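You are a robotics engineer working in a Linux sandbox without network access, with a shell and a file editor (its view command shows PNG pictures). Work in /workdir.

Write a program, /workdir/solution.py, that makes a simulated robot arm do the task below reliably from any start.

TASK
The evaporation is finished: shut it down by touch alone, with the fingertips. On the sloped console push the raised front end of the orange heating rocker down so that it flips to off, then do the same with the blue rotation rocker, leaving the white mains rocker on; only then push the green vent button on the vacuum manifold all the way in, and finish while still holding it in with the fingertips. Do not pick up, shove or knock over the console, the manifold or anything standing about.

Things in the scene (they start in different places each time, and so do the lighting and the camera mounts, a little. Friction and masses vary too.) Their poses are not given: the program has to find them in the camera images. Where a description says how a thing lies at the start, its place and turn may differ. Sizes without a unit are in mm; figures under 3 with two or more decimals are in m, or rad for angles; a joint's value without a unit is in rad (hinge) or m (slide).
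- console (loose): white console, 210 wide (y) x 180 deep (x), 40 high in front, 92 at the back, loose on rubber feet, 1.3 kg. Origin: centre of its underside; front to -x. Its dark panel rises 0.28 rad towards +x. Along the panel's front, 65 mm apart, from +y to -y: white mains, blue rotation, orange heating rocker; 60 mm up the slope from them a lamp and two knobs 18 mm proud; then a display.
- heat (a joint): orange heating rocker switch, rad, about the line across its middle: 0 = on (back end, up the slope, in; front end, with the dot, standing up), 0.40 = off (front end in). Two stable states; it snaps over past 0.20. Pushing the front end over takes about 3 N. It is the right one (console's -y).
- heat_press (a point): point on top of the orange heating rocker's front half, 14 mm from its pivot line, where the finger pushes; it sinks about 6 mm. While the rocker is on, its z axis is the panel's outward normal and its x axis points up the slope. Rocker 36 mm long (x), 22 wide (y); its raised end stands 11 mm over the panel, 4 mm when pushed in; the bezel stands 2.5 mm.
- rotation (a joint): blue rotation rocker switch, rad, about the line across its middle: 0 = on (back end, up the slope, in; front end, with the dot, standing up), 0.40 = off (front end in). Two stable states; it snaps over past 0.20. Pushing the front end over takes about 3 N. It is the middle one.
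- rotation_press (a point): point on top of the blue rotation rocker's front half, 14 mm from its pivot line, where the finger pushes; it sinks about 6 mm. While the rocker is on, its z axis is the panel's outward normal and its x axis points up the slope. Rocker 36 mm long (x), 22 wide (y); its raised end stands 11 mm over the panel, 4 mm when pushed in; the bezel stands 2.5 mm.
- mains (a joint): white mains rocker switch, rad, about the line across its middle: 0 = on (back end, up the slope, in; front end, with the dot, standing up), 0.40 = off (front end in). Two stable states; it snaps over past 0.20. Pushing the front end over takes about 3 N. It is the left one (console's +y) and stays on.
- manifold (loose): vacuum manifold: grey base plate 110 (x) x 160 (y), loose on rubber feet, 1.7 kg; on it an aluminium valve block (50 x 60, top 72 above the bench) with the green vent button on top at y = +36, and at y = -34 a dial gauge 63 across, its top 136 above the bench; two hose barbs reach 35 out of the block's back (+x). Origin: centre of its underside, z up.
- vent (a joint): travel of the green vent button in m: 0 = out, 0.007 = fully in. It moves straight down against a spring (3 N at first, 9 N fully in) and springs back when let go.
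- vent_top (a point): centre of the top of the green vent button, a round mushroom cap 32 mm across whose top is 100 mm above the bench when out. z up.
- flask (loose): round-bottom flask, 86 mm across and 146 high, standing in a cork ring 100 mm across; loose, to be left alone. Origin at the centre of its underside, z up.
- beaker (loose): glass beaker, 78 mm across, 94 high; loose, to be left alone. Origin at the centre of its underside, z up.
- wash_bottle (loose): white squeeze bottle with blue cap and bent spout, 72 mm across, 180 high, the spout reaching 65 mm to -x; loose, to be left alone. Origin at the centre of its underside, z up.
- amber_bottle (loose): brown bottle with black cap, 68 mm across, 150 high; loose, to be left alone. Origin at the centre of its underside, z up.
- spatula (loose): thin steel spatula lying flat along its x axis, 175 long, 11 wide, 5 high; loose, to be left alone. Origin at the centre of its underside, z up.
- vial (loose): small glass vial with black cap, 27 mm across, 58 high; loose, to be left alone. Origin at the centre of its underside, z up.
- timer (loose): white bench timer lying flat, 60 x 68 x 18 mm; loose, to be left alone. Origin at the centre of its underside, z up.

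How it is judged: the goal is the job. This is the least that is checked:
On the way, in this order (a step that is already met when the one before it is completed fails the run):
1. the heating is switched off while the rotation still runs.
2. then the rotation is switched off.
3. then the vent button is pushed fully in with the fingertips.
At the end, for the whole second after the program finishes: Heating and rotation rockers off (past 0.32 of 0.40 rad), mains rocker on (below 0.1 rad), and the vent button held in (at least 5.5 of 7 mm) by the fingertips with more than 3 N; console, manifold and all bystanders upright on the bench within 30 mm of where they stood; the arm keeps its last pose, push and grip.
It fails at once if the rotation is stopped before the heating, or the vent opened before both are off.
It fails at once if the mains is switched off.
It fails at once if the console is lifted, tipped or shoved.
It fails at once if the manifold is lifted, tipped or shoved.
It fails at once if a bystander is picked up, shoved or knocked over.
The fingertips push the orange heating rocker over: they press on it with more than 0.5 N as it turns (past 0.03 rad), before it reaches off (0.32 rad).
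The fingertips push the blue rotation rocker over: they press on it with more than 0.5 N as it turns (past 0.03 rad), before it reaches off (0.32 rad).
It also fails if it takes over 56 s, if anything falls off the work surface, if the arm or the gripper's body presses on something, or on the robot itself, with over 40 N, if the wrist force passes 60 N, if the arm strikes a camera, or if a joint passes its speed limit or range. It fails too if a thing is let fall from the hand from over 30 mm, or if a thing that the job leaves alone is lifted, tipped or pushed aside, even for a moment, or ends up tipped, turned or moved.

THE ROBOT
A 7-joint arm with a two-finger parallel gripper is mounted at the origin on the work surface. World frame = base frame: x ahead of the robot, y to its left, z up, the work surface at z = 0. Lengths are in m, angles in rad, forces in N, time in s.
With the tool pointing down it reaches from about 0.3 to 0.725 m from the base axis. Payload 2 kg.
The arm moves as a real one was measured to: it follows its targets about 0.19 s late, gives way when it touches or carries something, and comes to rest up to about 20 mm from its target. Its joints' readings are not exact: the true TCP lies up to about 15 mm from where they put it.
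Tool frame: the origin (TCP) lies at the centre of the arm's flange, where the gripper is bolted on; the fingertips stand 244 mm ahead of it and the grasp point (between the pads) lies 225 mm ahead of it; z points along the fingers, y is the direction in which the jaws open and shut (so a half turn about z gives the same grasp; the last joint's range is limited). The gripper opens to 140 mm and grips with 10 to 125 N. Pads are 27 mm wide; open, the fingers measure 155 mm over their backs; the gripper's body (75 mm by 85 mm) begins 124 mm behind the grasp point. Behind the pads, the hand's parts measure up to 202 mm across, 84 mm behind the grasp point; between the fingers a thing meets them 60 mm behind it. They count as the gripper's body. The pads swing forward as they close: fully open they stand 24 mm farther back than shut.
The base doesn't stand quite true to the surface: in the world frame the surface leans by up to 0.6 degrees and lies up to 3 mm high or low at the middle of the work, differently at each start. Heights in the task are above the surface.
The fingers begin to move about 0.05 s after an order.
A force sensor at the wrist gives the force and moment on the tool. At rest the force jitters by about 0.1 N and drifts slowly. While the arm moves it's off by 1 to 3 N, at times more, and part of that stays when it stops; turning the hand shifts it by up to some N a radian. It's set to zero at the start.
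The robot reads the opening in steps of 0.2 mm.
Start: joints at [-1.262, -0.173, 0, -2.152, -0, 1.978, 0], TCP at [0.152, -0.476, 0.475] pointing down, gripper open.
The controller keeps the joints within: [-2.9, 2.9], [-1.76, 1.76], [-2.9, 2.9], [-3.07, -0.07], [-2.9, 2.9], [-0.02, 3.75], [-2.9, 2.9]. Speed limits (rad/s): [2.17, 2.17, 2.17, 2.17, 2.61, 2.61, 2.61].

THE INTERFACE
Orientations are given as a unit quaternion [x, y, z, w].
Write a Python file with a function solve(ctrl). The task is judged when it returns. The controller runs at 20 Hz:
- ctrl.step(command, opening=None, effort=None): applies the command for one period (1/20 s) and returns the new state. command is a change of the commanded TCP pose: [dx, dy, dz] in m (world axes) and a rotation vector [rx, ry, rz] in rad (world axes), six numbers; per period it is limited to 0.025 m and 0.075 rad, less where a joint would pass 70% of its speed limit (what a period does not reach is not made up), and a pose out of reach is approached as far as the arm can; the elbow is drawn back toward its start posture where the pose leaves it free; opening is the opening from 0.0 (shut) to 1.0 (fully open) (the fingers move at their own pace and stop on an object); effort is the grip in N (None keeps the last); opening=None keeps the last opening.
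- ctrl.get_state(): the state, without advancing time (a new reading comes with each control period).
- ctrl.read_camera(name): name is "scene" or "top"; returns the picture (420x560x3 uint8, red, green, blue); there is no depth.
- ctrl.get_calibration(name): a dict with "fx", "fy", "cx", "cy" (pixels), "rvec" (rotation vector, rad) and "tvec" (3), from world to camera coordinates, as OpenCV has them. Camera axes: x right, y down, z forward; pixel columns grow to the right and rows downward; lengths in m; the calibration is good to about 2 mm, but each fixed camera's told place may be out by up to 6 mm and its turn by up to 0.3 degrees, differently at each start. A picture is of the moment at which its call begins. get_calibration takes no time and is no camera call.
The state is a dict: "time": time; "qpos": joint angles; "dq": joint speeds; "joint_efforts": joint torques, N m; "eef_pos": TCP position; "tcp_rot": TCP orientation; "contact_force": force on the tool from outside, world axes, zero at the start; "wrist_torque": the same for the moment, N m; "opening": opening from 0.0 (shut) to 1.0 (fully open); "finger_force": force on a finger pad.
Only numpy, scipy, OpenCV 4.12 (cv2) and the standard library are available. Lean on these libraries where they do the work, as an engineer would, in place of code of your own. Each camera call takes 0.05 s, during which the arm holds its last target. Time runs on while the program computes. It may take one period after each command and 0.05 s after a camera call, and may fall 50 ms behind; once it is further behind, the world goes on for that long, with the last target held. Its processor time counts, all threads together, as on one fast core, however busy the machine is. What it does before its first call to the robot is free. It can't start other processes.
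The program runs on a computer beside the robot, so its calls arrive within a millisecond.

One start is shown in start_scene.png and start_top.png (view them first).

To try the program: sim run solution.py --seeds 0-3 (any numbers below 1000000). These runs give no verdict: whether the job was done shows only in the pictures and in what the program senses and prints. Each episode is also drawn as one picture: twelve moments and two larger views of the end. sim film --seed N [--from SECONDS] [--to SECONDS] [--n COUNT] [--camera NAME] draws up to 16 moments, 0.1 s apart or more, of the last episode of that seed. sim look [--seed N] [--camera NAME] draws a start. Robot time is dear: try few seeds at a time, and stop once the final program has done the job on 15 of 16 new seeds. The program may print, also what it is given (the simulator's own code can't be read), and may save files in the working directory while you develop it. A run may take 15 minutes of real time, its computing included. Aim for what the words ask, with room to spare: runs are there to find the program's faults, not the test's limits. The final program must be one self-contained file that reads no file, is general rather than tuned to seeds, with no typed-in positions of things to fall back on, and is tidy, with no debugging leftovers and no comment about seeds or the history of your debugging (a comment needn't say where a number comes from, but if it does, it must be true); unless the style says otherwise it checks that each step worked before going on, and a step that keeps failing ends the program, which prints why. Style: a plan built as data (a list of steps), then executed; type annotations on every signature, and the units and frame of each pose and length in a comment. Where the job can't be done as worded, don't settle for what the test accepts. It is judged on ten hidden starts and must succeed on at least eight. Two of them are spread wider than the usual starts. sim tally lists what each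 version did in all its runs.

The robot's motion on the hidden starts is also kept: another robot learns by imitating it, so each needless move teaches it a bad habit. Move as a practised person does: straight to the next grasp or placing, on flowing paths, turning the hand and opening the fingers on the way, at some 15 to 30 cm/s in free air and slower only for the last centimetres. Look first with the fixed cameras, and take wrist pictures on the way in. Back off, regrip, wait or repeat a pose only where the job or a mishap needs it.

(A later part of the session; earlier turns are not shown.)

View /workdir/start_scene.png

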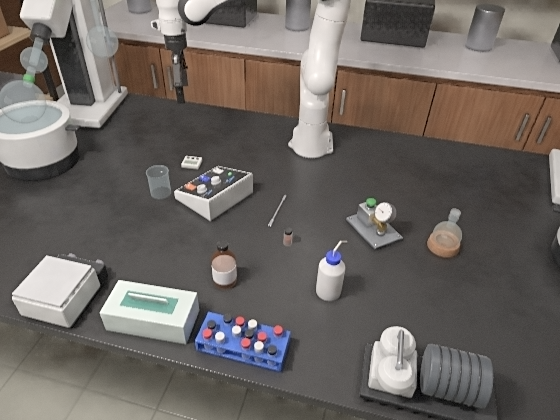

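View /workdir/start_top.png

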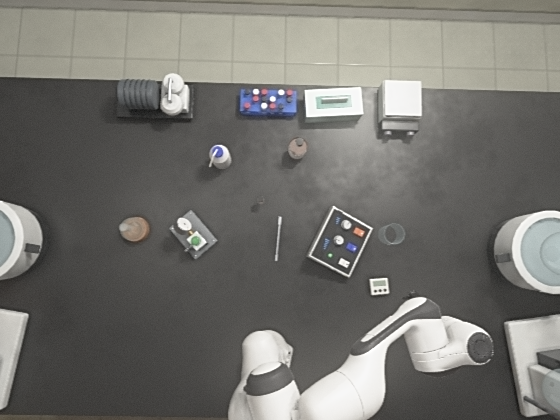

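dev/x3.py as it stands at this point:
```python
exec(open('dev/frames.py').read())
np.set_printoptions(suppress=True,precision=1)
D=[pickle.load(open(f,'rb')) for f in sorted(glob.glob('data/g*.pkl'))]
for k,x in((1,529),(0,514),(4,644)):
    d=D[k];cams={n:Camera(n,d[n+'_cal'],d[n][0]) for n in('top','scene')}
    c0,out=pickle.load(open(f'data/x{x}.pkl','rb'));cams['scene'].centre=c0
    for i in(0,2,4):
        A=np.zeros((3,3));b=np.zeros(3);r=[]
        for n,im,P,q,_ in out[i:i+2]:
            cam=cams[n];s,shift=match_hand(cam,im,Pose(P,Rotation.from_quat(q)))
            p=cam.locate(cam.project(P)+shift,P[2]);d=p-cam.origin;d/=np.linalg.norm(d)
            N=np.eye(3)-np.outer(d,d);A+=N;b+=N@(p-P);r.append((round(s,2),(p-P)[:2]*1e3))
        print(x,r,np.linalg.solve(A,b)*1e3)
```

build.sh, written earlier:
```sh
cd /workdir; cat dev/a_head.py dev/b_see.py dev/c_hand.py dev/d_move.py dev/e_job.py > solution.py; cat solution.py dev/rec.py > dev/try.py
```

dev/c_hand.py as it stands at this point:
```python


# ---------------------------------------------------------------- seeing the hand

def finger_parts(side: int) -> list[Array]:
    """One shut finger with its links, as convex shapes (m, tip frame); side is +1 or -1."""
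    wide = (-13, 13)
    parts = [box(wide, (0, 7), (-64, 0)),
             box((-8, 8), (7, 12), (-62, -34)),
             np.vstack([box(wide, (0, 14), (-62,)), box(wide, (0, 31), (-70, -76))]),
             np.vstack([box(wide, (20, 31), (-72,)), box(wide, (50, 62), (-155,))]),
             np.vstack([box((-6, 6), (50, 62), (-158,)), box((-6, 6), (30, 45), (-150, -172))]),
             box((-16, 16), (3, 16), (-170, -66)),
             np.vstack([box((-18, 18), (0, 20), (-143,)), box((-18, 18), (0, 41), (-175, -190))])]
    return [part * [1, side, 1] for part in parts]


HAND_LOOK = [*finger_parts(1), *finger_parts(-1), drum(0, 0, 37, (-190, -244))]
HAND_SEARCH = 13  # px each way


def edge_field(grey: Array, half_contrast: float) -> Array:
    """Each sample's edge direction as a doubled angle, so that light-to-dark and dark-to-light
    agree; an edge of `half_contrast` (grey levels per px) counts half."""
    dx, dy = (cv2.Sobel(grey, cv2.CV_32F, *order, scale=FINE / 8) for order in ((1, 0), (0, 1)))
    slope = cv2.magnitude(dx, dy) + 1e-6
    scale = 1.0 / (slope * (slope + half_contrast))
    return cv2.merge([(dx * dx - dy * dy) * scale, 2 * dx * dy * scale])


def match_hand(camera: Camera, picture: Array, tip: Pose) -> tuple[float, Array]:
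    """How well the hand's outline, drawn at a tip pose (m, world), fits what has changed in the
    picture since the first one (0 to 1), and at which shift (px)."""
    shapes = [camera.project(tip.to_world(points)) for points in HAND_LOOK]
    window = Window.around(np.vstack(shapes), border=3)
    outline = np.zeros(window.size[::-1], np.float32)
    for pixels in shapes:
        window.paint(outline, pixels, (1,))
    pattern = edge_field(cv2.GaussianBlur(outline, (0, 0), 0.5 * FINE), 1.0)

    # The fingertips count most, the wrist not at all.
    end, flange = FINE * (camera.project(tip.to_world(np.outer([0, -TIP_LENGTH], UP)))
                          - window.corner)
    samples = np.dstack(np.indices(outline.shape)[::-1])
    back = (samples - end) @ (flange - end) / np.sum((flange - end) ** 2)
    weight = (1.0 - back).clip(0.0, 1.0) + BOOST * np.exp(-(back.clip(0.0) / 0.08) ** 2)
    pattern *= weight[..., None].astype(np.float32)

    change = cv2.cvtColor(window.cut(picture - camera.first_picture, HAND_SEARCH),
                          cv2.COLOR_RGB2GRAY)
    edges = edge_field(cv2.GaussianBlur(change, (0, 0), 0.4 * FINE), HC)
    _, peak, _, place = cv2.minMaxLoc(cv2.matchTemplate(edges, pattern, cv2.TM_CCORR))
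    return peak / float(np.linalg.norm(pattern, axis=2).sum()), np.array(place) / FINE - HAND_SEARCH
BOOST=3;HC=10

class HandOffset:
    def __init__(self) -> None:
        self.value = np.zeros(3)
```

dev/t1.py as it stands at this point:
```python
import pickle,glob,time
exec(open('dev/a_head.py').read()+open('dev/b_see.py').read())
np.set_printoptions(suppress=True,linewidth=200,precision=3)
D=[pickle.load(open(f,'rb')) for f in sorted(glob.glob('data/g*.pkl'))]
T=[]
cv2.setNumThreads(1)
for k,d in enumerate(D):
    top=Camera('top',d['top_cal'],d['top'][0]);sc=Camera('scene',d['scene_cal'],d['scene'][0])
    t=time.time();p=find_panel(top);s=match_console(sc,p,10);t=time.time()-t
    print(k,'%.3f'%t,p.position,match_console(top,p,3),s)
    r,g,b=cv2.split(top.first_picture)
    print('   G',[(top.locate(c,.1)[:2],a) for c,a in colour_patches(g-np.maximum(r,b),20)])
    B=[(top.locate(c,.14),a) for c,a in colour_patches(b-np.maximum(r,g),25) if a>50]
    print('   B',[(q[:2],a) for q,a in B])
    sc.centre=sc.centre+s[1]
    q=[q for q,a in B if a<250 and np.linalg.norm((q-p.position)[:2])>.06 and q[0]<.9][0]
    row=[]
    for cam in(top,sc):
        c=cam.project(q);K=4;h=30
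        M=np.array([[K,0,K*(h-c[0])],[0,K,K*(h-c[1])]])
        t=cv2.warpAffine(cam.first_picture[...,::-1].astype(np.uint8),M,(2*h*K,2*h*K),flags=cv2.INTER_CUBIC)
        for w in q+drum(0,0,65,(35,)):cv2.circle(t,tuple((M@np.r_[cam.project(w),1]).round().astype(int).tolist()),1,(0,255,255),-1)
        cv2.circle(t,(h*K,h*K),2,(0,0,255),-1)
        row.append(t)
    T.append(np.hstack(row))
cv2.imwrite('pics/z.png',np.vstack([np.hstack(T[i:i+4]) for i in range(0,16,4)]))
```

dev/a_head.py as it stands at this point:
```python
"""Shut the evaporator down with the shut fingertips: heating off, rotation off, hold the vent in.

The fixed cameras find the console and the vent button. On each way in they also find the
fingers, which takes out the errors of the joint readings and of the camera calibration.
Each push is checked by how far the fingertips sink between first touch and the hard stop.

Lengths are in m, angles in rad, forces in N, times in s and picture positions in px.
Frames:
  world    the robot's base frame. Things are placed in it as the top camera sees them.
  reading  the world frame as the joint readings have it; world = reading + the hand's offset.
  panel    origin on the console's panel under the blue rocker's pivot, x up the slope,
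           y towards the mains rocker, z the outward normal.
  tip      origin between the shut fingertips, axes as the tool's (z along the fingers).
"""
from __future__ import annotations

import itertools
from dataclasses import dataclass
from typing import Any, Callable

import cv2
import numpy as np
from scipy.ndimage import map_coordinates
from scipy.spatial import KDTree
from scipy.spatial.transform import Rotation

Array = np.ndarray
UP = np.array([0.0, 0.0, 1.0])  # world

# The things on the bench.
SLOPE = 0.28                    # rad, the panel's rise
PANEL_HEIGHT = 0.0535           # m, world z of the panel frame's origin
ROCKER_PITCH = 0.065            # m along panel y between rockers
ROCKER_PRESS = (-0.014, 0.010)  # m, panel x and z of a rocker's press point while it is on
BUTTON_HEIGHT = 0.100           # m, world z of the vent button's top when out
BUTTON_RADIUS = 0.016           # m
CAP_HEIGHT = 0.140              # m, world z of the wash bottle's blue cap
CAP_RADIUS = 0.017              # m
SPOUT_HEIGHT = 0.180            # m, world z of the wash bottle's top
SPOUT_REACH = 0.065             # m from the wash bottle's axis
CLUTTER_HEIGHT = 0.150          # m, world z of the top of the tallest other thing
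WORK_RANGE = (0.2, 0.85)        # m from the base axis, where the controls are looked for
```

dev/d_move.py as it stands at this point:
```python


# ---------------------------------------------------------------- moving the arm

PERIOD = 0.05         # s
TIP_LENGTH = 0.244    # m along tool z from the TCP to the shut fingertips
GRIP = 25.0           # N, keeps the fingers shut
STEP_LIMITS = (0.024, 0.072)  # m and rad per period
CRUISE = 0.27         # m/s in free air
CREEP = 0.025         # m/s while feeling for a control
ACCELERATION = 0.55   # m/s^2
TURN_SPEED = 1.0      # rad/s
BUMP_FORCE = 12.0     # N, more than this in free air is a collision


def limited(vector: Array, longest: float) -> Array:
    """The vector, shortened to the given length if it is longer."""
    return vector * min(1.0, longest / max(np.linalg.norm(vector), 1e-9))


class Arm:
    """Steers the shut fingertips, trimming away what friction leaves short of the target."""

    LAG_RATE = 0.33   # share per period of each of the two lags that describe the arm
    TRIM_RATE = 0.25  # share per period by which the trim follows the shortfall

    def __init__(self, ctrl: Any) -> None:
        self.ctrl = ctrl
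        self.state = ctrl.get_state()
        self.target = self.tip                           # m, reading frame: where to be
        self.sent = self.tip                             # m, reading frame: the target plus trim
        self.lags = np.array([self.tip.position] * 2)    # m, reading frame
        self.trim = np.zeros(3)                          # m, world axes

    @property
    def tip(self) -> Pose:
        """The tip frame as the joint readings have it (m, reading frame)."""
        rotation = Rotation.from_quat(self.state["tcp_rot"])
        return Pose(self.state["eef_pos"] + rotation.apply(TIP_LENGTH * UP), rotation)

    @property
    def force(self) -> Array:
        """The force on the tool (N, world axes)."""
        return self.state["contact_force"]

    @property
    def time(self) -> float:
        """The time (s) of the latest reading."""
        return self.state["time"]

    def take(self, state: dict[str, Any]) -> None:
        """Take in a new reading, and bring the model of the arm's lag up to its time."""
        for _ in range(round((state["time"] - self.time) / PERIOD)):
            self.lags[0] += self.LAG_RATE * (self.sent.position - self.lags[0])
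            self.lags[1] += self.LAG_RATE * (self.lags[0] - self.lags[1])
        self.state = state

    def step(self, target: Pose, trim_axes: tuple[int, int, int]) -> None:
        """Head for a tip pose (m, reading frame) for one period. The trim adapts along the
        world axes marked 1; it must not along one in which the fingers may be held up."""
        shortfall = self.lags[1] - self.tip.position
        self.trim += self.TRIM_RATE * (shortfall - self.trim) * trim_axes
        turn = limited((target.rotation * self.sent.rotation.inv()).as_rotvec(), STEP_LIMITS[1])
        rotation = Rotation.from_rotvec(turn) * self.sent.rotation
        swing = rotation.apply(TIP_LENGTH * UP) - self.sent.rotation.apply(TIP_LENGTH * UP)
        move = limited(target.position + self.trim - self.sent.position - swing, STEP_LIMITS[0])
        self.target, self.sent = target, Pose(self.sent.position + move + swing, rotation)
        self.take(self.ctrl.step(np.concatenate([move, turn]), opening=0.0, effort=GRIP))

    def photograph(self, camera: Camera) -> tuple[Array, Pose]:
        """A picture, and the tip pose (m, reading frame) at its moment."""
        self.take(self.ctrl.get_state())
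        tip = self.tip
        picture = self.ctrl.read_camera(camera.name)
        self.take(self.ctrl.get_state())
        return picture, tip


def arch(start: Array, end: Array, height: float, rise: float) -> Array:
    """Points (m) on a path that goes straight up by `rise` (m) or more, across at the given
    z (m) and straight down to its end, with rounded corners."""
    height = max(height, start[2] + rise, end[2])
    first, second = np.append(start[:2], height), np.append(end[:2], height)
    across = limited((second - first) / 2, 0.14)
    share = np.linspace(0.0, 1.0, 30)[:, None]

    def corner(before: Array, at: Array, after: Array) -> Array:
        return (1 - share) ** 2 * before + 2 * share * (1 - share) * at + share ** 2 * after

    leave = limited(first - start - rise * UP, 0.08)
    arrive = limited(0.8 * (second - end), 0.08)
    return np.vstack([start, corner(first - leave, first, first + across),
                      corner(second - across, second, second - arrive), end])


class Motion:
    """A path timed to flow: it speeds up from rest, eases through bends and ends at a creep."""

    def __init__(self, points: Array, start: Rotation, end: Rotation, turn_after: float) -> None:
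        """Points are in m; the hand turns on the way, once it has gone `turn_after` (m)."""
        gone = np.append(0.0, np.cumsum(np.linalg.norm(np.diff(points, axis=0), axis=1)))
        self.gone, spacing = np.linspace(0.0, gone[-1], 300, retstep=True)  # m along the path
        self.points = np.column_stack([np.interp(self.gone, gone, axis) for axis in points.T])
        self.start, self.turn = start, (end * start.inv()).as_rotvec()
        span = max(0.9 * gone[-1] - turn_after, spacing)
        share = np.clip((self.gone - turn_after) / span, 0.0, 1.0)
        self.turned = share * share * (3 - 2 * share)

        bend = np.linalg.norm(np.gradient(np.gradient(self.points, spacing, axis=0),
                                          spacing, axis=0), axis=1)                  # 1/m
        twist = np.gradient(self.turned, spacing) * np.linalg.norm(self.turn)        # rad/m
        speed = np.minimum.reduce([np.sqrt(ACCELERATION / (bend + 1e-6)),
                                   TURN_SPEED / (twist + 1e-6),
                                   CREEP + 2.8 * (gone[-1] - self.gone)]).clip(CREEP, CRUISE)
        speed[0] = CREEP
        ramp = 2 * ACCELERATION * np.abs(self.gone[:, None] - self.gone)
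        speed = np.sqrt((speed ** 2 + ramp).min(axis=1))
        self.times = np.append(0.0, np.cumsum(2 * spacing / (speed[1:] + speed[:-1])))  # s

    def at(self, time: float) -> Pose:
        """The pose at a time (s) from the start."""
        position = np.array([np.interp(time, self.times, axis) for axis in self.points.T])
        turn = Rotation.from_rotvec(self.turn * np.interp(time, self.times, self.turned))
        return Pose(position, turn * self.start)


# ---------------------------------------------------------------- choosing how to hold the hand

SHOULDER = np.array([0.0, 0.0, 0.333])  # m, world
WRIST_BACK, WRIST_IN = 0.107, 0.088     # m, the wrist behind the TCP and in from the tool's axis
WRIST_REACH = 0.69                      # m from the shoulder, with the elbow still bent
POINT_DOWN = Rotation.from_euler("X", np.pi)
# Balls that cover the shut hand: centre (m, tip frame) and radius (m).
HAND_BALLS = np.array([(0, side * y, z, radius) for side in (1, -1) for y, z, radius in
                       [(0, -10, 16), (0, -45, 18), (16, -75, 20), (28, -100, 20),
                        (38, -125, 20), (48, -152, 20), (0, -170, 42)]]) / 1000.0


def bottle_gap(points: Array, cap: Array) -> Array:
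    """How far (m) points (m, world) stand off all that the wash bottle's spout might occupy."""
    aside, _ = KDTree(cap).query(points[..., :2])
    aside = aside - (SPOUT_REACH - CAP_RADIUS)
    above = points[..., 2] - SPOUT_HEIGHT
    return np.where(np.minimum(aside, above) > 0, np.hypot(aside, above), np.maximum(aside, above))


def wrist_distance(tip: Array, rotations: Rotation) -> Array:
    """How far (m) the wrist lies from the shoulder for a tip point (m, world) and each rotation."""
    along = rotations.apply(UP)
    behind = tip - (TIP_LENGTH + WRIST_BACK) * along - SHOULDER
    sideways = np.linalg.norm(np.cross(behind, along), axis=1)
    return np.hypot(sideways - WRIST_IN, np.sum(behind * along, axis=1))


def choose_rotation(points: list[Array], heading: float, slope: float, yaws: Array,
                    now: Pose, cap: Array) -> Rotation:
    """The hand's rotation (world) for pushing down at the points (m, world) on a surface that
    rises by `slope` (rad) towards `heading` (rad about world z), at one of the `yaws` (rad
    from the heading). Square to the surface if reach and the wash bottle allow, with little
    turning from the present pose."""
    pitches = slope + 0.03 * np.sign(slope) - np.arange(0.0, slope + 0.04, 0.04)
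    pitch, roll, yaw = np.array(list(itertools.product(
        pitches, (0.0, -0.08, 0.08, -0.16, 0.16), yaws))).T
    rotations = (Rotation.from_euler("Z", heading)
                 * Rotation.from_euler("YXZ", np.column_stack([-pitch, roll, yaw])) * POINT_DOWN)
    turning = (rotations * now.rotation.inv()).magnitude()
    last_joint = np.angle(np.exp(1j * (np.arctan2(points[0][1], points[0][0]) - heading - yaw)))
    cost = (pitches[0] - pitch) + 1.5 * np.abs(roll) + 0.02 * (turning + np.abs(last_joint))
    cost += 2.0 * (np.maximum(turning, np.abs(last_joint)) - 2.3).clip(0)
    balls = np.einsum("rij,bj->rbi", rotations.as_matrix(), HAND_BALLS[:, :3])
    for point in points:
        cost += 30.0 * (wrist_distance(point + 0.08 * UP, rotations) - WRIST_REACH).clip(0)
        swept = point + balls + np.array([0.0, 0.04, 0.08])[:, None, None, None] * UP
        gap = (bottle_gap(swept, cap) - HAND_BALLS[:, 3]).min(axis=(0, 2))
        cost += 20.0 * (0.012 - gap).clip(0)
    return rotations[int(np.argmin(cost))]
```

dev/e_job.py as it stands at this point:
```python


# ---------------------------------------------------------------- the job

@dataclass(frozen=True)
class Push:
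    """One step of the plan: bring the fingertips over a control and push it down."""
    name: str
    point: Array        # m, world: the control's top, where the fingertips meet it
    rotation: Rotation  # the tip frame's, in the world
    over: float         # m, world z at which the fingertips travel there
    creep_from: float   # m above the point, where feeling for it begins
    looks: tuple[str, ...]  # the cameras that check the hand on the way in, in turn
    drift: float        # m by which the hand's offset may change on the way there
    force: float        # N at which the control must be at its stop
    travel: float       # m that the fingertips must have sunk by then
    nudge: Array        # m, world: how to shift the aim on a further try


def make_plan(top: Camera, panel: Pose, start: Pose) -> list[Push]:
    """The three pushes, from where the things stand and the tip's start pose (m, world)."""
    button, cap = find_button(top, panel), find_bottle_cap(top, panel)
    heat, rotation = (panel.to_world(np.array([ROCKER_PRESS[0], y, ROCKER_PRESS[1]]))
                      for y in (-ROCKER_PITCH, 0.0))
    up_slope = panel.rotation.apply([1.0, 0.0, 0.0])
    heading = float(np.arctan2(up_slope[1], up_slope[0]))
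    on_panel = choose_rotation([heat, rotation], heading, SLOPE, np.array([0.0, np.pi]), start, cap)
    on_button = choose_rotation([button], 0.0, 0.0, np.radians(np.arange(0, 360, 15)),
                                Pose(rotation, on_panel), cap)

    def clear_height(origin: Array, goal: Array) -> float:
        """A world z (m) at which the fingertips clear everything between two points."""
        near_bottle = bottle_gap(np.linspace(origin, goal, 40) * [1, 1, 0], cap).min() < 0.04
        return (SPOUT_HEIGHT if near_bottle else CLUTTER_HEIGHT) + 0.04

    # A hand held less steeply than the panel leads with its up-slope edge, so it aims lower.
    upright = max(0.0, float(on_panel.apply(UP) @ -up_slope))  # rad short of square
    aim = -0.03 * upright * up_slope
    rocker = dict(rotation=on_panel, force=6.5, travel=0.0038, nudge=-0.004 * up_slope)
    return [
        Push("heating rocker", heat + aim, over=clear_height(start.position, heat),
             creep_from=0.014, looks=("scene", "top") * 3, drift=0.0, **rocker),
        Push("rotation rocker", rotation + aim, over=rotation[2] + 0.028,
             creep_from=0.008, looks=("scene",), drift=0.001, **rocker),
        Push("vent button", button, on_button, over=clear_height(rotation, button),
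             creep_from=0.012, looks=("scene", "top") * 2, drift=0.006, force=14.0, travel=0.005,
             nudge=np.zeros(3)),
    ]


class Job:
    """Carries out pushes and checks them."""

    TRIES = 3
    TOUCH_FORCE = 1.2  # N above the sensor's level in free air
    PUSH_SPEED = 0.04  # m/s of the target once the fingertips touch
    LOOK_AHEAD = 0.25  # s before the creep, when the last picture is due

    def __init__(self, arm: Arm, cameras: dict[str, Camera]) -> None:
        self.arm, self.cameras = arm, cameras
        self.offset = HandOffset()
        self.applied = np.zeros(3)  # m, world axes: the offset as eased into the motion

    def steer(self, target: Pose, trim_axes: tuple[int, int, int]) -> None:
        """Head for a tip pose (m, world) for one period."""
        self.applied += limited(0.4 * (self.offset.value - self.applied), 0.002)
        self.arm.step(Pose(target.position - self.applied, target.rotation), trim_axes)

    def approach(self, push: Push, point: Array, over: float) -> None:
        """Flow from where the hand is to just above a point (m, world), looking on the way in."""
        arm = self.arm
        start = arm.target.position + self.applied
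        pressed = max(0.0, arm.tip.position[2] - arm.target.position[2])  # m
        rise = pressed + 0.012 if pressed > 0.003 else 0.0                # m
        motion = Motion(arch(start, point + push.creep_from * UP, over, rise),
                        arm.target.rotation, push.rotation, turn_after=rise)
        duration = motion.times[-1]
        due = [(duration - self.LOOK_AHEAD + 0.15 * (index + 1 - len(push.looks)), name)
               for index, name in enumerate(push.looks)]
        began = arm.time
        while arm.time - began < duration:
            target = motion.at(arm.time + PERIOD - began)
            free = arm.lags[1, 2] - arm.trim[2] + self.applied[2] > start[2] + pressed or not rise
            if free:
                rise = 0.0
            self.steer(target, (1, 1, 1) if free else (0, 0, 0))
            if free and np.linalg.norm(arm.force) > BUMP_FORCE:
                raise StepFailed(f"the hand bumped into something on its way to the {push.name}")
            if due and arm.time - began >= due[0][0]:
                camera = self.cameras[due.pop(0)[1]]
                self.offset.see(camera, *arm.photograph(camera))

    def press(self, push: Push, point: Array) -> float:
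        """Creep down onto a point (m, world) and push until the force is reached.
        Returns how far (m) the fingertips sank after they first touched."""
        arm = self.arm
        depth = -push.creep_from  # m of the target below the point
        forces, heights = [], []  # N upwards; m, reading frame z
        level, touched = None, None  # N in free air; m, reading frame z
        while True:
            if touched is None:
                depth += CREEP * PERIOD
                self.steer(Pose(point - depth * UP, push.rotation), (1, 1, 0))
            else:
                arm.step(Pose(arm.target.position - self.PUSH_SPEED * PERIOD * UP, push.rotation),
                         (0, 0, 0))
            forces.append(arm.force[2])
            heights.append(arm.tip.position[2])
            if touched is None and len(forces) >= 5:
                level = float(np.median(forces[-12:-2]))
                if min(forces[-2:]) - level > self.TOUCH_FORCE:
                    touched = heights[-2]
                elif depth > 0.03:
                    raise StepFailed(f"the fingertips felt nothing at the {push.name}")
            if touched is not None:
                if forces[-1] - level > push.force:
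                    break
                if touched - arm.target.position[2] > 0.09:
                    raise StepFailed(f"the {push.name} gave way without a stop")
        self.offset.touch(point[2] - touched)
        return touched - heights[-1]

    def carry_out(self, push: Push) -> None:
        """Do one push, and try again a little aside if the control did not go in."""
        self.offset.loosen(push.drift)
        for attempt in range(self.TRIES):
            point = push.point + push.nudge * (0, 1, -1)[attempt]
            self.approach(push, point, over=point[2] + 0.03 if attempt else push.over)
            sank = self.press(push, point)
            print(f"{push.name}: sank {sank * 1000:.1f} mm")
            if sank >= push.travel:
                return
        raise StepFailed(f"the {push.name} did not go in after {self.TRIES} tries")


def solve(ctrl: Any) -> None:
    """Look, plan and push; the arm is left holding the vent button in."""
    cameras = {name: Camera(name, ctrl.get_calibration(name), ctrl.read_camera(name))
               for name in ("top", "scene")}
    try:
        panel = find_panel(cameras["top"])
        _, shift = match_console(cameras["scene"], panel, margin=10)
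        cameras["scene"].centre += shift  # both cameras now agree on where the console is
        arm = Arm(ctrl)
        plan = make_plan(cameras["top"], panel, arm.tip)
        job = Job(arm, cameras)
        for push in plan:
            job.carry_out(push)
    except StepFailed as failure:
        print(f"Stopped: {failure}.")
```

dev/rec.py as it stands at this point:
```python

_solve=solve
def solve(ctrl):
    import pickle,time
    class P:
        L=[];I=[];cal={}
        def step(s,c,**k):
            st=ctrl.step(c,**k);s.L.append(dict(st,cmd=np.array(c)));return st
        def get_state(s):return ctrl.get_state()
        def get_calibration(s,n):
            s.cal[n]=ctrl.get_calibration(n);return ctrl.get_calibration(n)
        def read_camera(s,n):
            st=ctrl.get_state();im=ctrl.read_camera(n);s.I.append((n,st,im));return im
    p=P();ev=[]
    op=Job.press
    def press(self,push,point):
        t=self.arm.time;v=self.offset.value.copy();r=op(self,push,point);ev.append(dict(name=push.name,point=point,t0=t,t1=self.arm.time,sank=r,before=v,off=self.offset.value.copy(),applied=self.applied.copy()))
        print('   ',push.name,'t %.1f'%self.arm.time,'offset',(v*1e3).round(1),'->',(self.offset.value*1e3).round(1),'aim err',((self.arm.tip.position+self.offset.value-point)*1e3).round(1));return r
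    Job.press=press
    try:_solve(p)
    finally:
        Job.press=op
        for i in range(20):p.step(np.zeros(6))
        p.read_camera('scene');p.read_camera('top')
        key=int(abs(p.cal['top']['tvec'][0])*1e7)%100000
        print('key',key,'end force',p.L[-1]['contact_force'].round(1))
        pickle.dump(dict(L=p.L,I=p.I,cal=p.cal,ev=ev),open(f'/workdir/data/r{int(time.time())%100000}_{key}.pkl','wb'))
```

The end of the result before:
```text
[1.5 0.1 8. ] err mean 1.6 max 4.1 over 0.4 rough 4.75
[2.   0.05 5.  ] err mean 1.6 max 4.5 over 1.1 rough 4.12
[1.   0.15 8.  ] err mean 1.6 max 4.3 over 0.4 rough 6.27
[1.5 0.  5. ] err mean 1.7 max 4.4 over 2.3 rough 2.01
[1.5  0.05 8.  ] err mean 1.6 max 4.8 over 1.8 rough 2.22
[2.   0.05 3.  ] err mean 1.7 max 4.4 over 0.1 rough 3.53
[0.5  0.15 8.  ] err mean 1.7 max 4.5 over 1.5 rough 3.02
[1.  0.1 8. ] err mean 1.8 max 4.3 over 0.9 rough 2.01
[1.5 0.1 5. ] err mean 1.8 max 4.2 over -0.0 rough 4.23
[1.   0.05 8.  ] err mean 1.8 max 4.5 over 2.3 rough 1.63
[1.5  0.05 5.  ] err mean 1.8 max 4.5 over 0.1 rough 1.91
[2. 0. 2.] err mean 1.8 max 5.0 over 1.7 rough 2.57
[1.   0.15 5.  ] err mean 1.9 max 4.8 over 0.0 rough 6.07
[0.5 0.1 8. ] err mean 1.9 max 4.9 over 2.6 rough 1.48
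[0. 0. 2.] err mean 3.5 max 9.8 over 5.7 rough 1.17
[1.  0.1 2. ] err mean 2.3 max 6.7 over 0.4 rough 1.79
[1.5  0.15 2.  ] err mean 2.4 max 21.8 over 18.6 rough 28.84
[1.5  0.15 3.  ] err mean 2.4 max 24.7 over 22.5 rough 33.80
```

```bash
cd /workdir; python3 - <<'E'
s=open('dev/c_hand.py').read()
a=s.index('HAND_SEARCH = 13')
s=s[:a]+'''HAND_SEARCH = 12  # px each way
HAND_REFINE = 3   # px each way


def changed_areas(now: Array, before: Array) -> Array:
    """Where two grey windows differ (0 to 1), leaving out broad, soft changes of shade."""
    change = np.log((now + 10.0) / (before + 10.0))
    coarse = (128 + 100 * change[::FINE, ::FINE]).clip(0, 255).astype(np.uint8)
    shade = (cv2.medianBlur(coarse, 41).astype(np.float32) - 128) / 100
    return np.tanh(np.abs(change - cv2.resize(shade, change.shape[::-1])) / 0.3)


def edge_field(grey: Array, half_contrast: float) -> Array:
    """Each sample's edge direction as a doubled angle, so that light-to-dark and dark-to-light
    agree; an edge of `half_contrast` (grey levels per px) counts half."""
    grey = cv2.GaussianBlur(grey, (0, 0), 0.45 * FINE)
    dx, dy = (cv2.Sobel(grey, cv2.CV_32F, *order, scale=FINE / 8) for order in ((1, 0), (0, 1)))
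    slope = cv2.magnitude(dx, dy) + 1e-6
    scale = 1.0 / (slope * (slope + half_contrast))
    return cv2.merge([(dx * dx - dy * dy) * scale, 2 * dx * dy * scale])


def match_hand(camera: Camera, picture: Array, tip: Pose) -> tuple[float, Array]:
    """How well the hand, drawn at a tip pose (m, world), fits what has changed in the picture
    since the first one (0 to 1), and at which shift (px)."""
    shapes = [camera.project(tip.to_world(points)) for points in HAND_LOOK]
    window = Window.around(np.vstack(shapes), border=4)
    outline = np.zeros(window.size[::-1], np.float32)
    for pixels in shapes:
        window.paint(outline, pixels, (1,))

    # The fingertips count most, the wrist not at all.
    end, flange = FINE * (camera.project(tip.to_world(np.outer([0, -TIP_LENGTH], UP)))
                          - window.corner)
    samples = np.dstack(np.indices(outline.shape)[::-1])
    back = ((samples - end) @ (flange - end) / np.sum((flange - end) ** 2)).clip(0.0, 1.0)
    weight = (1.0 - back + 2.0 * np.exp(-(back / 0.08) ** 2)).astype(np.float32)

    # Find the hand by its area: changed just inside the outline, unchanged just outside it.
    now, before = (window.cut(cv2.cvtColor(each, cv2.COLOR_RGB2GRAY), HAND_SEARCH)
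                   for each in (picture.astype(np.float32), camera.first_picture))
    band = weight * (cv2.GaussianBlur(outline, (0, 0), 0.5 * FINE)
                     - cv2.GaussianBlur(outline, (0, 0), 2.0 * FINE))
    band -= band.mean()
    area_fit = (cv2.matchTemplate(changed_areas(now, before), band, cv2.TM_CCORR)
                / np.sum(band * outline))
    _, score, _, place = cv2.minMaxLoc(area_fit)

    # Place it exactly with the help of its edges, which do not spread with the contrast.
    low = np.maximum(np.array(place) - HAND_REFINE * FINE, 0)
    high = np.array(place) + HAND_REFINE * FINE + 1
    near = (now - before)[low[1]:high[1] + window.size[1] - 1, low[0]:high[0] + window.size[0] - 1]
    edges = edge_field(outline, 1.0) * weight[..., None]
    edge_fit = (cv2.matchTemplate(edge_field(near, 10.0), edges, cv2.TM_CCORR)
                / np.linalg.norm(edges, axis=2).sum())
    _, _, _, place = cv2.minMaxLoc(edge_fit + 0.5 * area_fit[low[1]:high[1], low[0]:high[0]])
    return score, (low + place) / FINE - HAND_SEARCH


class HandOffset:
    """Kalman estimate of where the fingertips are less where the joint readings put them
    (m, world axes). A camera fixes it across its line of sight, a touch along the fingers."""

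    SAG = np.array([-0.003, 0.0, -0.006])       # m, the offset expected before any sighting
    SPREAD = np.array([0.009, 0.010, 0.004])    # m, its standard deviations
    SIGHT_SPREAD, TOUCH_SPREAD = 0.002, 0.0015  # m
    LEAST_SCORE = 0.25

    def __init__(self) -> None:
        self.value, self.covariance = self.SAG, np.diag(self.SPREAD ** 2)
        self.move_on(0.0)

    def move_on(self, drift: float) -> None:
        """Start afresh from the present estimate, which a move may spoil by `drift` (m)."""
        self.prior = self.value, self.covariance + drift ** 2 * np.diag([1.0, 1.0, 0.25])
        self.sightings: list[Array] = []
        self.measures: dict[str, tuple[Array, Array, float]] = {}  # directions, values, spread

    def see(self, camera: Camera, picture: Array, tip: Pose) -> None:
        """Take in a picture made when the readings gave this tip pose (m, reading frame)."""
        expected = tip.position + self.prior[0]
        score, shift = match_hand(camera, picture, Pose(expected, tip.rotation))
        if score < self.LEAST_SCORE:
            return
        seen = camera.locate(camera.project(expected) + shift, expected[2])
        self.sightings.append(seen - tip.position)
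        across = null_space((seen - camera.origin)[None]).T
        self.measures["sight"] = (across, across @ np.median(self.sightings, axis=0),
                                  self.SIGHT_SPREAD)
        self.update()

    def touch(self, tip: Pose, point: Array) -> None:
        """Take in that the fingertips' face met a point (m, world) at this tip pose (m, reading
        frame)."""
        along = tip.rotation.apply(UP)[None]
        self.measures["touch"] = along, along @ (point - tip.position), self.TOUCH_SPREAD
        self.update()

    def update(self) -> None:
        """Combine the prior with the measures."""
        mean, covariance = self.prior
        information = np.linalg.inv(covariance)
        weighted = information @ mean
        for directions, values, spread in self.measures.values():
            information = information + directions.T @ directions / spread ** 2
            weighted = weighted + directions.T @ values / spread ** 2
        self.covariance = np.linalg.inv(information)
        self.value = self.covariance @ weighted
'''
open('dev/c_hand.py','w').write(s)

s=open('dev/a_head.py').read()
s=s.replace("from scipy.ndimage import map_coordinates","from scipy.linalg import null_space").replace("from typing import Any, Callable","from typing import Any")
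s=s.replace("ROCKER_PRESS = (-0.014, 0.010)  # m, panel x and z of a rocker's press point while it is on","ROCKER_END = (-0.018, 0.011)    # m, panel x and z of a rocker's raised front end\nROCKER_PRESS = -0.014           # m, panel x at which a rocker is pushed")
s=s.replace("UP = np.array([0.0, 0.0, 1.0])  # world\n","UP = np.array([0.0, 0.0, 1.0])  # world\nTIP_LENGTH = 0.244              # m along tool z from the TCP to the shut fingertips\n")
s=s.replace("The fixed cameras find the console and the vent button. On each way in they also find the\nfingers, which","The top camera finds the console and the vent button. On the way in the scene camera finds\nthe fingers, which").replace("takes out the errors of the joint readings and of the camera calibration.","takes out most of the error of the joint readings and the calibrations.")
open('dev/a_head.py','w').write(s)

s=open('dev/d_move.py').read()
s=s.replace("TIP_LENGTH = 0.244    # m along tool z from the TCP to the shut fingertips\n","")
s=s.replace('''    LAG_RATE = 0.33   # share per period of each of the two lags that describe the arm
    TRIM_RATE = 0.25  # share per period by which the trim follows the shortfall
''','''    LAG_RATE = 0.33           # share per period of each of the two lags that describe the arm
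    GAINS = (1.2, 6.0, 0.05)  # of the trim: proportional, integral (1/s), derivative (s)
''')
s=s.replace('''        self.lags = np.array([self.tip.position] * 2)    # m, reading frame
''','''        self.lags = np.array([self.tip.position] * 2)    # m, reading frame: the target, lagged
        self.shortfall, self.drift = np.zeros((2, 3))    # m and m/s, world axes
''')
s=s.replace("self.LAG_RATE * (self.sent.position - self.lags[0])","self.LAG_RATE * (self.target.position - self.lags[0])")
s=s.replace('''        self.trim += self.TRIM_RATE * (shortfall - self.trim) * trim_axes
''','''        elapsed = max(self.time - self.steered, PERIOD)
        drift = (shortfall - self.shortfall) / elapsed
        self.trim += trim_axes * np.dot(self.GAINS, [shortfall - self.shortfall,
                                                     shortfall * PERIOD, drift - self.drift])
        self.shortfall, self.drift, self.steered = shortfall, drift, self.time

''')
s=s.replace('''        self.trim = np.zeros(3)                          # m, world axes
''','''        self.trim = np.zeros(3)                          # m, world axes
        self.steered = self.time                         # s, when the trim was last updated
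''')
s=s.replace('''    @property
    def time(self)''','''    @property
    def due(self) -> Array:
        """Where the fingertips should be by now (m, reading frame), given the arm's lag."""
        return self.lags[1]

    @property
    def time(self)''').replace("shortfall = self.lags[1] - self.tip.position","shortfall = self.due - self.tip.position")
open('dev/d_move.py','w').write(s)
E
cat > dev/e_job.py <<'E'


# ---------------------------------------------------------------- the plan

@dataclass(frozen=True)
class Push:
    """One step of the plan: bring the fingertips over a control and push it straight down."""
    name: str
    crest: Array                 # m, world: the control's point that the fingertips meet first
    aim: Array                   # m, world: where the tip frame's origin is to be then
    rotation: Rotation           # of the tip frame, in the world
    over: float                  # m, world z at which the fingertips travel there
    looks: int                   # pictures of the hand taken on the way in
    drift: float                 # m by which the hand's offset may change on the way there
    creep_from: float            # m above the aim, where feeling for the control begins
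    force: float                 # N at which the control is sure to be at its stop
    travel: tuple[float, float]  # m, least and most that the fingertips sink in a good push
    stays_in: bool               # whether the control stays in when let go
    nudge: Array                 # m, world: how far the aim moves with each further try


def make_plan(top: Camera, panel: Pose, start: Pose) -> list[Push]:
    """The three pushes, from where the things stand and the tip's start pose (m, world)."""
    button, cap = find_button(top, panel), find_bottle_cap(top, panel)
    heat, rotation = (panel.to_world(np.array([ROCKER_END[0], y, ROCKER_END[1]]))
                      for y in (-ROCKER_PITCH, 0.0))
    up_slope = panel.rotation.apply([1.0, 0.0, 0.0])
    heading = float(np.arctan2(up_slope[1], up_slope[0]))
    on_panel = choose_rotation([heat, rotation], heading, SLOPE, np.array([0.0, np.pi]), start, cap)
    on_button = choose_rotation([button], 0.0, 0.0, np.radians(np.arange(0, 360, 15)),
                                Pose(rotation, on_panel), cap)

    def clear_height(origin: Array, goal: Array) -> float:
        """A world z (m) at which the fingertips clear everything between two points (m, world)."""
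        near_bottle = bottle_gap(np.linspace(origin, goal, 40) * [1, 1, 0], cap).min() < 0.04
        return (SPOUT_HEIGHT if near_bottle else CLUTTER_HEIGHT) + 0.04

    # A hand more upright than the panel's normal leads with its up-slope edge: aim lower down.
    too_upright = max(0.0, float(-up_slope @ on_panel.apply(UP)))  # rad
    to_aim = (ROCKER_PRESS - ROCKER_END[0] - 0.03 * too_upright) * up_slope  # m, world
    rocker = dict(rotation=on_panel, force=6.0, travel=(0.0038, 0.0083), stays_in=True,
                  nudge=-0.004 * up_slope)
    return [
        Push("heating rocker", heat, heat + to_aim, over=clear_height(start.position, heat),
             looks=4, drift=0.0, creep_from=0.011, **rocker),
        Push("rotation rocker", rotation, rotation + to_aim, over=rotation[2] + 0.022,
             looks=0, drift=0.001, creep_from=0.007, **rocker),
        Push("vent button", button, button, on_button, over=clear_height(rotation, button),
             looks=3, drift=0.007, creep_from=0.010, force=13.0, travel=(0.005, 0.011),
             stays_in=False, nudge=np.zeros(3)),
    ]


# ---------------------------------------------------------------- carrying it out

class Job:
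    """Carries out pushes and checks them."""

    TRIES = 3
    TOUCH_FORCE = 1.1    # N above the sensor's level in free air
    PUSH_SPEED = 0.04    # m/s of the target once the fingertips touch
    LEAST_GIVE = 0.0012  # m; a control that sinks less has not moved
    LAST_LOOK = 0.45     # s before the end of an approach
    LOOK_GAP = 0.2       # s between pictures

    def __init__(self, arm: Arm, camera: Camera) -> None:
        self.arm, self.camera = arm, camera
        self.offset = HandOffset()
        self.applied = np.zeros(3)  # m, world axes: the offset as eased into the motion
        self.touching = False

    def steer(self, target: Pose, trim_axes: tuple[int, int, int]) -> None:
        """Head for a tip pose (m, world) for one period."""
        if not self.touching:
            self.applied += limited(0.35 * (self.offset.value - self.applied), 0.002)
        self.arm.step(Pose(target.position - self.applied, target.rotation), trim_axes)

    def approach(self, push: Push, aim: Array, over: float, looks: int) -> None:
        """Let go of the last control and flow, at world z `over` (m), to just above the aim
        (m, world), looking at the hand on the way in."""
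        arm = self.arm
        held_at = arm.tip.position[2]                                              # m, reading
        rise = held_at - arm.target.position[2] + 0.012 if self.touching else 0.0  # m
        path = arch(arm.target.position + self.applied, aim + push.creep_from * UP, over, rise)
        motion = Motion(path, arm.target.rotation, push.rotation, turn_after=rise)
        began, ends = arm.time, arm.time + motion.times[-1]
        while arm.time < ends:
            self.touching = self.touching and arm.due[2] < held_at + 0.002
            self.steer(motion.at(arm.time + PERIOD - began),
                       (0, 0, 0) if self.touching else (1, 1, 1))
            if not self.touching and np.linalg.norm(arm.force) > BUMP_FORCE:
                raise StepFailed(f"the hand bumped into something on its way to the {push.name}")
            if looks and ends - arm.time < self.LAST_LOOK + self.LOOK_GAP * (looks - 1):
                self.offset.see(self.camera, *arm.photograph(self.camera))
                looks -= 1

    def feel(self, push: Push, aim: Array) -> tuple[Pose, float]:
        """Creep down towards the aim (m, world) until the fingertips touch. Returns the tip pose
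        of the touch (m, reading frame) and the sensor's upward level in free air (N)."""
        arm = self.arm
        forces, tips = [arm.force[2]], [arm.tip]
        for height in np.arange(push.creep_from, -0.03, -CREEP * PERIOD)[1:]:
            self.steer(Pose(aim + height * UP, push.rotation), (1, 1, 0))
            forces.append(arm.force[2])
            tips.append(arm.tip)
            if len(forces) >= 5:
                level = float(np.median(forces[-12:-2]))
                if min(forces[-2:]) - level > self.TOUCH_FORCE:
                    self.touching = True
                    return tips[-2], level
        raise StepFailed(f"the fingertips felt nothing at the {push.name}")

    def press(self, push: Push, aim: Array) -> float:
        """Touch a control at the aim (m, world) and push until the force stands.
        Returns how far (m) the fingertips sank after they touched."""
        arm = self.arm
        touch, level = self.feel(push, aim)
        self.offset.touch(touch, push.crest)
        firm_readings = 0
        while firm_readings < 2:
            if touch.position[2] - arm.target.position[2] > 0.07:
                raise StepFailed(f"the fingertips found no stop at the {push.name}")
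            deeper = arm.target.position - self.PUSH_SPEED * PERIOD * UP
            arm.step(Pose(deeper, push.rotation), (0, 0, 0))
            firm_readings = firm_readings + 1 if arm.force[2] - level > push.force else 0
        return float(touch.position[2] - arm.tip.position[2])

    def carry_out(self, push: Push) -> None:
        """Do one push; if the control did not clearly go in, lift, aim anew and push again."""
        self.offset.move_on(push.drift)
        over, looks, moved_before = push.over, push.looks, False
        for attempt in range(self.TRIES):
            aim = push.aim + attempt * push.nudge
            self.approach(push, aim, over, looks)
            sank = self.press(push, aim)
            print(f"{push.name}: the fingertips sank {sank * 1000:.1f} mm")
            # A rocker that moved in an earlier try and now stands firm went over then.
            in_already = push.stays_in and moved_before and sank < self.LEAST_GIVE
            if push.travel[0] <= sank <= push.travel[1] or in_already:
                return
            over, looks, moved_before = aim[2] + 0.03, 1, moved_before or sank >= self.LEAST_GIVE
        raise StepFailed(f"the {push.name} did not go in after {self.TRIES} tries")


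def solve(ctrl: Any) -> None:
    """Look, plan and push; the arm is left holding the vent button in."""
    top, scene = (Camera(name, ctrl.get_calibration(name), ctrl.read_camera(name))
                  for name in ("top", "scene"))
    try:
        panel = find_panel(top)
        _, shift = match_console(scene, panel, margin=10)
        scene.centre += shift  # both cameras now agree on where the console is
        arm = Arm(ctrl)
        plan = make_plan(top, panel, arm.tip)
        job = Job(arm, scene)
        for push in plan:
            job.carry_out(push)
    except StepFailed as failure:
        print(f"Stopped: {failure}.")
E
python3 - <<'E'
s=open('/workdir/dev/rec.py').read()
a=s.index("    def press(");b=s.index("    Job.press=press")
s=s[:a]+'''    np.set_printoptions(suppress=True,precision=1,linewidth=200)
    def press(self,push,point):
        t=self.arm.time;v=self.offset.value.copy();r=op(self,push,point);ev.append(dict(name=push.name,point=point,t0=t,t1=self.arm.time,sank=r,before=v,off=self.offset.value.copy(),applied=self.applied.copy()))
        e=self.arm.tip.position+self.offset.value-point;tr=self.arm.tip.position+self.applied-point
        if push.nudge.any():
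            u=-push.nudge*[1,1,0];u/=np.linalg.norm(u);e=np.array([e@u,e@np.cross(UP,u)])
        print('   t %.1f'%self.arm.time,'r %.2f tilt %.2f'%(np.hypot(*point[:2]),np.arccos(-self.arm.tip.rotation.apply(UP)[2].clip(-1,1))),'off',v*1e3,'->',self.offset.value*1e3,'track',tr[:2]*1e3,'landed',e[:2]*1e3,'seen',(np.array(self.offset.sightings).reshape(-1,3)[:,:2]*1e3).round().tolist());return r
'''+s[b:]
open('/workdir/dev/rec.py','w').write(s)
E
sh dev/build.sh; python3 dev/v6.py data/r*.pkl data/e*.pkl; python3 dev/x3.py
```

```text
data/r15702_74074.pkl [-4.7  1.7] [('heat', np.float64(-9.6)), ('heat', np.float64(-10.0)), ('heat', np.float64(-8.3))]
  2.0 0.068 [ 489.5 -325.   198.2] score 0.64 [6.7 1.7] xy if z=0 [ 4.5 23.3]
  2.3 0.074 [ 505.  -315.1  159.8] score 0.67 [6.7 1.3] xy if z=0 [ 2.5 22.7]
  2.6 0.051 [ 511.3 -317.3  112.9] score 0.69 [6.7 1.3] xy if z=0 [ 2.3 23.1]
  4.1 0.048 [ 512.7 -315.6   67.5] score 0.54 [6.7 1.3] xy if z=0 [ 2.2 23.4]
  4.3 0.055 [ 512.9 -315.6   67.9] score 0.53 [6.7 1.3] xy if z=0 [ 2.2 23.4]
  4.6 0.051 [ 518.2 -316.5   77.4] score 0.56 [7.  1.3] xy if z=0 [ 2.  24.3]
  6.2 0.060 [ 513.9 -313.6   68. ] score 0.49 [7.  1.3] xy if z=0 [ 1.9 24.4]
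  6.4 0.060 [ 514.2 -313.7   68.2] score 0.47 [7.  1.3] xy if z=0 [ 1.9 24.4]
  6.7 0.065 [ 524.4 -319.5   84.2] score 0.57 [7.  1.3] xy if z=0 [ 2.  24.2]
  9.5 0.064 [ 509.8 -309.1   68.4] score 0.47 [7.  0.7] xy if z=0 [-1.3 23.3]
data/r15705_11281.pkl [-1.3 -3. ] [('heat', np.float64(-12.5)), ('rota', np.float64(-11.8)), ('rota', np.float64(-9.6)), ('rota', np.float64(-12.6))]
  3.4 0.067 [681.5  70.  207.7] score 0.61 [4.3 0.7] xy if z=0 [ 0.4 12. ]
  3.6 0.068 [701.6  86.9 159.5] score 0.55 [4.3 0.3] xy if z=0 [-1.  11.8]
  4.0 0.065 [711.6  86.8 109.8] score 0.50 [4.3 0.3] xy if z=0 [-1.1 12. ]
  6.2 0.061 [659.6  63.1  96.2] score 0.54 [4.  0.3] xy if z=0 [-0.9 11.6]
  8.2 0.062 [666.3  57.7  94.5] score 0.51 [ 0. -8.] xy if z=0 [-32.9  -6.7]
  10.3 0.061 [663.9  62.7  96.2] score 0.49 [ 0.3 -7.7] xy if z=0 [-31.8  -5.3]
  12.4 0.060 [647.1  65.1  69.7] score 0.48 [ 2.3 -2. ] xy if z=0 [-9.6  5.2]
data/r15708_49368.pkl [1. 2.] [('heat', np.float64(-2.7)), ('rota', np.float64(-4.2)), ('vent', np.float64(-5.1))]
  2.0 0.053 [ 414.  -177.3  208.1] score 0.45 [1.7 0. ] xy if z=0 [-1.1  5.2]
  2.4 0.050 [ 427.3 -159.2  168.1] score 0.38 [ 1.7 -0.3] xy if z=0 [-2.9  4.8]
  2.6 0.062 [ 439.2 -154.2  116.7] score 0.32 [ 2.3 -0.7] xy if z=0 [-5.1  6.6]
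  5.4 0.045 [ 484.2 -180.1   90.4] score 0.41 [ 1.7 -0.7] xy if z=0 [-4.5  4.3]
  9.2 0.056 [492.   78.5 186.3] score 0.43 [ 1. -1.] xy if z=0 [-5.5  2.2]
  9.6 0.055 [495.9 115.8 154.5] score 0.34 [ 0.7 -1.7] xy if z=0 [-8.5  0.8]
  12.4 0.058 [496.8 125.   97.6] score 0.38 [ 0.3 -1.7] xy if z=0 [-8.2 -0.1]
data/r15718_54382.pkl [ 2.  -1.3] [('heat', np.float64(-9.1)), ('rota', np.float64(-9.9)), ('vent', np.float64(-4.8))]
  3.5 0.072 [618.6 142.5 208.3] score 0.54 [2.7 1. ] xy if z=0 [2.8 7.8]
  3.8 0.060 [634.7 164.5 161.9] score 0.51 [3.  1.3] xy if z=0 [3.8 8.9]
  4.0 0.060 [645.  165.8 111.8] score 0.62 [3.  1.7] xy if z=0 [5.  9.2]
  6.5 0.063 [592.9 140.8  93.7] score 0.62 [2.7 1.7] xy if z=0 [5.5 8.7]
  10.2 0.063 [ 468.9 -272.3  192.3] score 0.57 [3.3 4. ] xy if z=0 [18.8 17.8]
  10.5 0.065 [ 457.  -313.6  161.7] score 0.51 [2.7 3. ] xy if z=0 [14.2 14.5]
  13.7 0.058 [ 460.  -325.5   97.3] score 0.53 [3.  3.3] xy if z=0 [15.3 16.4]
data/e1799215090.352.pkl [ 0.7 -4.7] []
  1.2 0.057 [ 284.9 -231.8  242.3] score 0.52 [ 1.3 -0.7] xy if z=0 [-5.3  3. ]
  1.8 0.068 [365.6 -20.3 227.8] score 0.38 [ 2. -1.] xy if z=0 [-7.2  5. ]
  2.4 0.070 [447.2 170.8 193.7] score 0.55 [2.3 1. ] xy if z=0 [3.3 7.5]
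  3.0 0.068 [479.3 259.  129.8] score 0.59 [2.3 0.7] xy if z=0 [1.5 7.2]
  4.1 0.076 [478.  257.9 103.6] score 0.61 [2.3 1. ] xy if z=0 [3.  7.4]
  5.4 0.060 [554.3 372.5  96.2] score 0.62 [2.3 1. ] xy if z=0 [2.7 6.8]
  6.8 0.055 [540.1 369.4  83.2] score 0.60 [2.  0.7] xy if z=0 [1.5 5.9]
  7.4 0.052 [536.8 368.5  74. ] score 0.54 [2. 1.] xy if z=0 [2.9 6. ]
  8.0 0.060 [535.5 368.2  69.3] score 0.48 [2. 1.] xy if z=0 [2.9 6. ]
  9.2 0.059 [534.1 367.8  63.6] score 0.42 [2.  1.3] xy if z=0 [4.4 6.1]
  10.8 0.056 [551.3 368.6 123.4] score 0.63 [2.  1.3] xy if z=0 [4.4 5.8]
529 [(0.54, array([-2.4,  3.6])), (0.63, array([7.9, 4.1]))] [-1.3  5.6 -8.2]
529 [(0.55, array([-2.4,  3.6])), (0.64, array([7.9, 4.1]))] [-1.3  5.5 -8.2]
529 [(0.47, array([-5. ,  3.6])), (0.55, array([4.5, 6.1]))] [-4.   6.5 -8.1]
514 [(0.48, array([-5.7, 18.5])), (0.52, array([ 2.7, 20.9]))] [-5.  17.3 -6.3]
514 [(0.49, array([-7. , 19.8])), (0.52, array([ 1.1, 20.3]))] [-6.  17.8 -5.8]
514 [(0.36, array([-7.3, 18. ])), (0.46, array([-52. , -25.8]))] [-7.6 11.9 37.4]
644 [(0.38, array([6.2, 7.6])), (0.56, array([5.4, 8.4]))] [6.  8.  0.5]
644 [(0.39, array([3.7, 7.5])), (0.62, array([5.6, 7.5]))] [ 4.   7.5 -1.5]
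644 [(0.26, array([5.1, 9. ])), (0.37, array([7.9, 8.9]))] [ 5.6  9.  -2.3]
```

```bash
cd /workdir; python3 - <<'E'
s=open('dev/c_hand.py').read()
s=s.replace('''    _, score, _, place = cv2.minMaxLoc(area_fit)
''','''    shifts = np.indices(area_fit.shape) / FINE - HAND_SEARCH
    _, _, _, place = cv2.minMaxLoc(area_fit - 0.0012 * np.sum(shifts ** 2, axis=0))  # near first
    score = float(area_fit[place[::-1]])
''')
open('dev/c_hand.py','w').write(s)
s=open('dev/e_job.py').read()
s=s.replace("aim[2] + 0.03, 1, moved_before","aim[2] + 0.025, 0, moved_before").replace("LAST_LOOK = 0.45","LAST_LOOK = 0.55")
open('dev/e_job.py','w').write(s)
E
sh dev/build.sh; python3 dev/v6.py data/r*11281.pkl data/r*74074.pkl | cut -c1-100;  python3 dev/x3.py | sed -n 6p; sim run dev/try.py --seeds 1-4
```

```text
data/r15705_11281.pkl [-1.3 -3. ] [('heat', np.float64(-12.5)), ('rota', np.float64(-11.8)), ('rota'
  3.4 0.073 [681.5  70.  207.7] score 0.61 [4.3 0.7] xy if z=0 [ 0.4 12. ]
  3.6 0.070 [701.6  86.9 159.5] score 0.55 [4.3 0.3] xy if z=0 [-1.  11.8]
  4.0 0.072 [711.6  86.8 109.8] score 0.50 [4.3 0.3] xy if z=0 [-1.1 12. ]
  6.2 0.063 [659.6  63.1  96.2] score 0.54 [4.  0.3] xy if z=0 [-0.9 11.6]
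  8.2 0.078 [666.3  57.7  94.5] score 0.47 [ 3.7 -0.3] xy if z=0 [-3.4 10.1]
  10.3 0.068 [663.9  62.7  96.2] score 0.49 [ 3.3 -1. ] xy if z=0 [-6.   8.6]
  12.4 0.074 [647.1  65.1  69.7] score 0.48 [ 2.3 -2.3] xy if z=0 [-11.    4.9]
data/r15702_74074.pkl [-4.7  1.7] [('heat', np.float64(-9.6)), ('heat', np.float64(-10.0)), ('heat',
  2.0 0.068 [ 489.5 -325.   198.2] score 0.64 [6.7 1.7] xy if z=0 [ 4.5 23.3]
  2.3 0.070 [ 505.  -315.1  159.8] score 0.67 [6.7 1.3] xy if z=0 [ 2.5 22.7]
  2.6 0.070 [ 511.3 -317.3  112.9] score 0.69 [6.7 1.3] xy if z=0 [ 2.3 23.1]
  4.1 0.064 [ 512.7 -315.6   67.5] score 0.54 [6.7 1.3] xy if z=0 [ 2.2 23.4]
  4.3 0.063 [ 512.9 -315.6   67.9] score 0.53 [6.7 1.3] xy if z=0 [ 2.2 23.4]
  4.6 0.055 [ 518.2 -316.5   77.4] score 0.56 [7.  1.3] xy if z=0 [ 2.  24.3]
  6.2 0.074 [ 513.9 -313.6   68. ] score 0.49 [7.  1.3] xy if z=0 [ 1.9 24.4]
  6.4 0.066 [ 514.2 -313.7   68.2] score 0.47 [7.  1.3] xy if z=0 [ 1.9 24.4]
  6.7 0.070 [ 524.4 -319.5   84.2] score 0.57 [7.  1.3] xy if z=0 [ 2.  24.2]
  9.5 0.064 [ 509.8 -309.1   68.4] score 0.47 [ 3.7 -4. ] xy if z=0 [-22.4   4.3]
514 [(0.36, array([-7.3, 18. ])), (0.45, array([-42.7, -17.5]))] [-7.4 12.8 30. ]
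seed 1: ran (5.76 s, 0.06 s of it while the program computed)
  peaks (forces smoothed over 0.04 s; joint_speed as a share of its limit): {'wrist_N': 24.71, 'joint_speed': 0.46}
  printed:
       t 3.3 r 0.60 tilt 0.30 off [-6.2 17.5 -6.9] -> [-1.1 19.6 -2.7] track [-3.3  0.8] landed [ 0.7 -3.3] seen [[-5.0, 19.0], [-5.0, 19.0], [-5.0, 18.0], [-4.0, 20.0]]
    heating rocker: the fingertips sank 0.4 mm
    Stopped: the hand bumped into something on its way to the heating rocker.
    key 74074 end force [ 0.8  4.6 12. ]
seed 2: ran (8.0 s, 0.1 s of it while the program computed)
  peaks (forces smoothed over 0.04 s; joint_speed as a share of its limit): {'wrist_N': 15.02, 'joint_speed': 0.51}
  printed:
       t 5.5 r 0.67 tilt 0.30 off [-2.8  7.6 -6.1] -> [ 1.7  7.6 -1.9] track [  9.4 -37.8] landed [-39.5   7.6] seen [[0.0, 7.0], [-3.0, 8.0], [-2.0, 8.0], [-3.0, 8.0]]
    heating rocker: the fingertips sank 24.1 mm
    Stopped: the hand bumped into something on its way to the heating rocker.
    key 54382 end force [ -1.  -10.7   7.6]
seed 3: ran (6.7 s, 0.1 s of it while the program computed)
  peaks (forces smoothed over 0.04 s; joint_speed as a share of its limit): {'wrist_N': 16.94, 'joint_speed': 0.63}
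  printed:
       t 4.2 r 0.47 tilt 0.32 off [-8.1  2.8 -4.9] -> [-4.5  4.2 -2. ] track [ 1.5 15. ] landed [-16.2  -5.4] seen [[-9.0, 1.0], [-11.0, 1.0], [-11.0, 3.0], [-7.0, 3.0]]
    heating rocker: the fingertips sank 15.6 mm
    Stopped: the hand bumped into something on its way to the heating rocker.
    key 49368 end force [-2.9  7.1 14.4]
seed 4: ran (13.78 s, 0.13 s of it while the program computed)
  peaks (forces smoothed over 0.04 s; joint_speed as a share of its limit): {'wrist_N': 19.8, 'joint_speed': 0.5}
  printed:
       t 5.1 r 0.72 tilt 0.34 off [-10.8   7.1  -4.7] -> [-12.6   6.9  -6.6] track [0.1 6.8] landed [ 6.6 -1.7] seen [[-7.0, 10.0], [-19.0, 4.0], [-6.0, 9.0], [-20.0, 3.0]]
    heating rocker: the fingertips sank 6.3 mm
       t 7.6 r 0.66 tilt 0.34 off [-12.6   6.9  -6.6] -> [-12.9   6.9  -7. ] track [ 0.2 -4.6] landed [-3.9  2.3] seen []
    rotation rocker: the fingertips sank 10.7 mm
       t 9.5 r 0.66 tilt 0.34 off [-12.9   6.9  -7. ] -> [-15.1   7.1  -9.7] track [-5.   1.1] landed [4.6 5.7] seen []
    rotation rocker: the fingertips sank 11.2 mm
       t 11.4 r 0.66 tilt 0.34 off [-15.1   7.1  -9.7] -> [-14.4   7.   -8.8] track [-0.5 -1.4] landed [-1.3  0.6] seen []
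    rotation rocker: the fingertips sank 13.2 mm
    Stopped: the rotation rocker did not go in after 3 tries.
    key 11281 end force [-0.8 -0.9  6.9]
seed 1 drawn, picture: /workdir/pics/film_30_1.png
seed 2 drawn, picture: /workdir/pics/film_30_2.png
seed 3 drawn, picture: /workdir/pics/film_30_3.png
seed 4 drawn, picture: /workdir/pics/film_30_4.png
4 run
```

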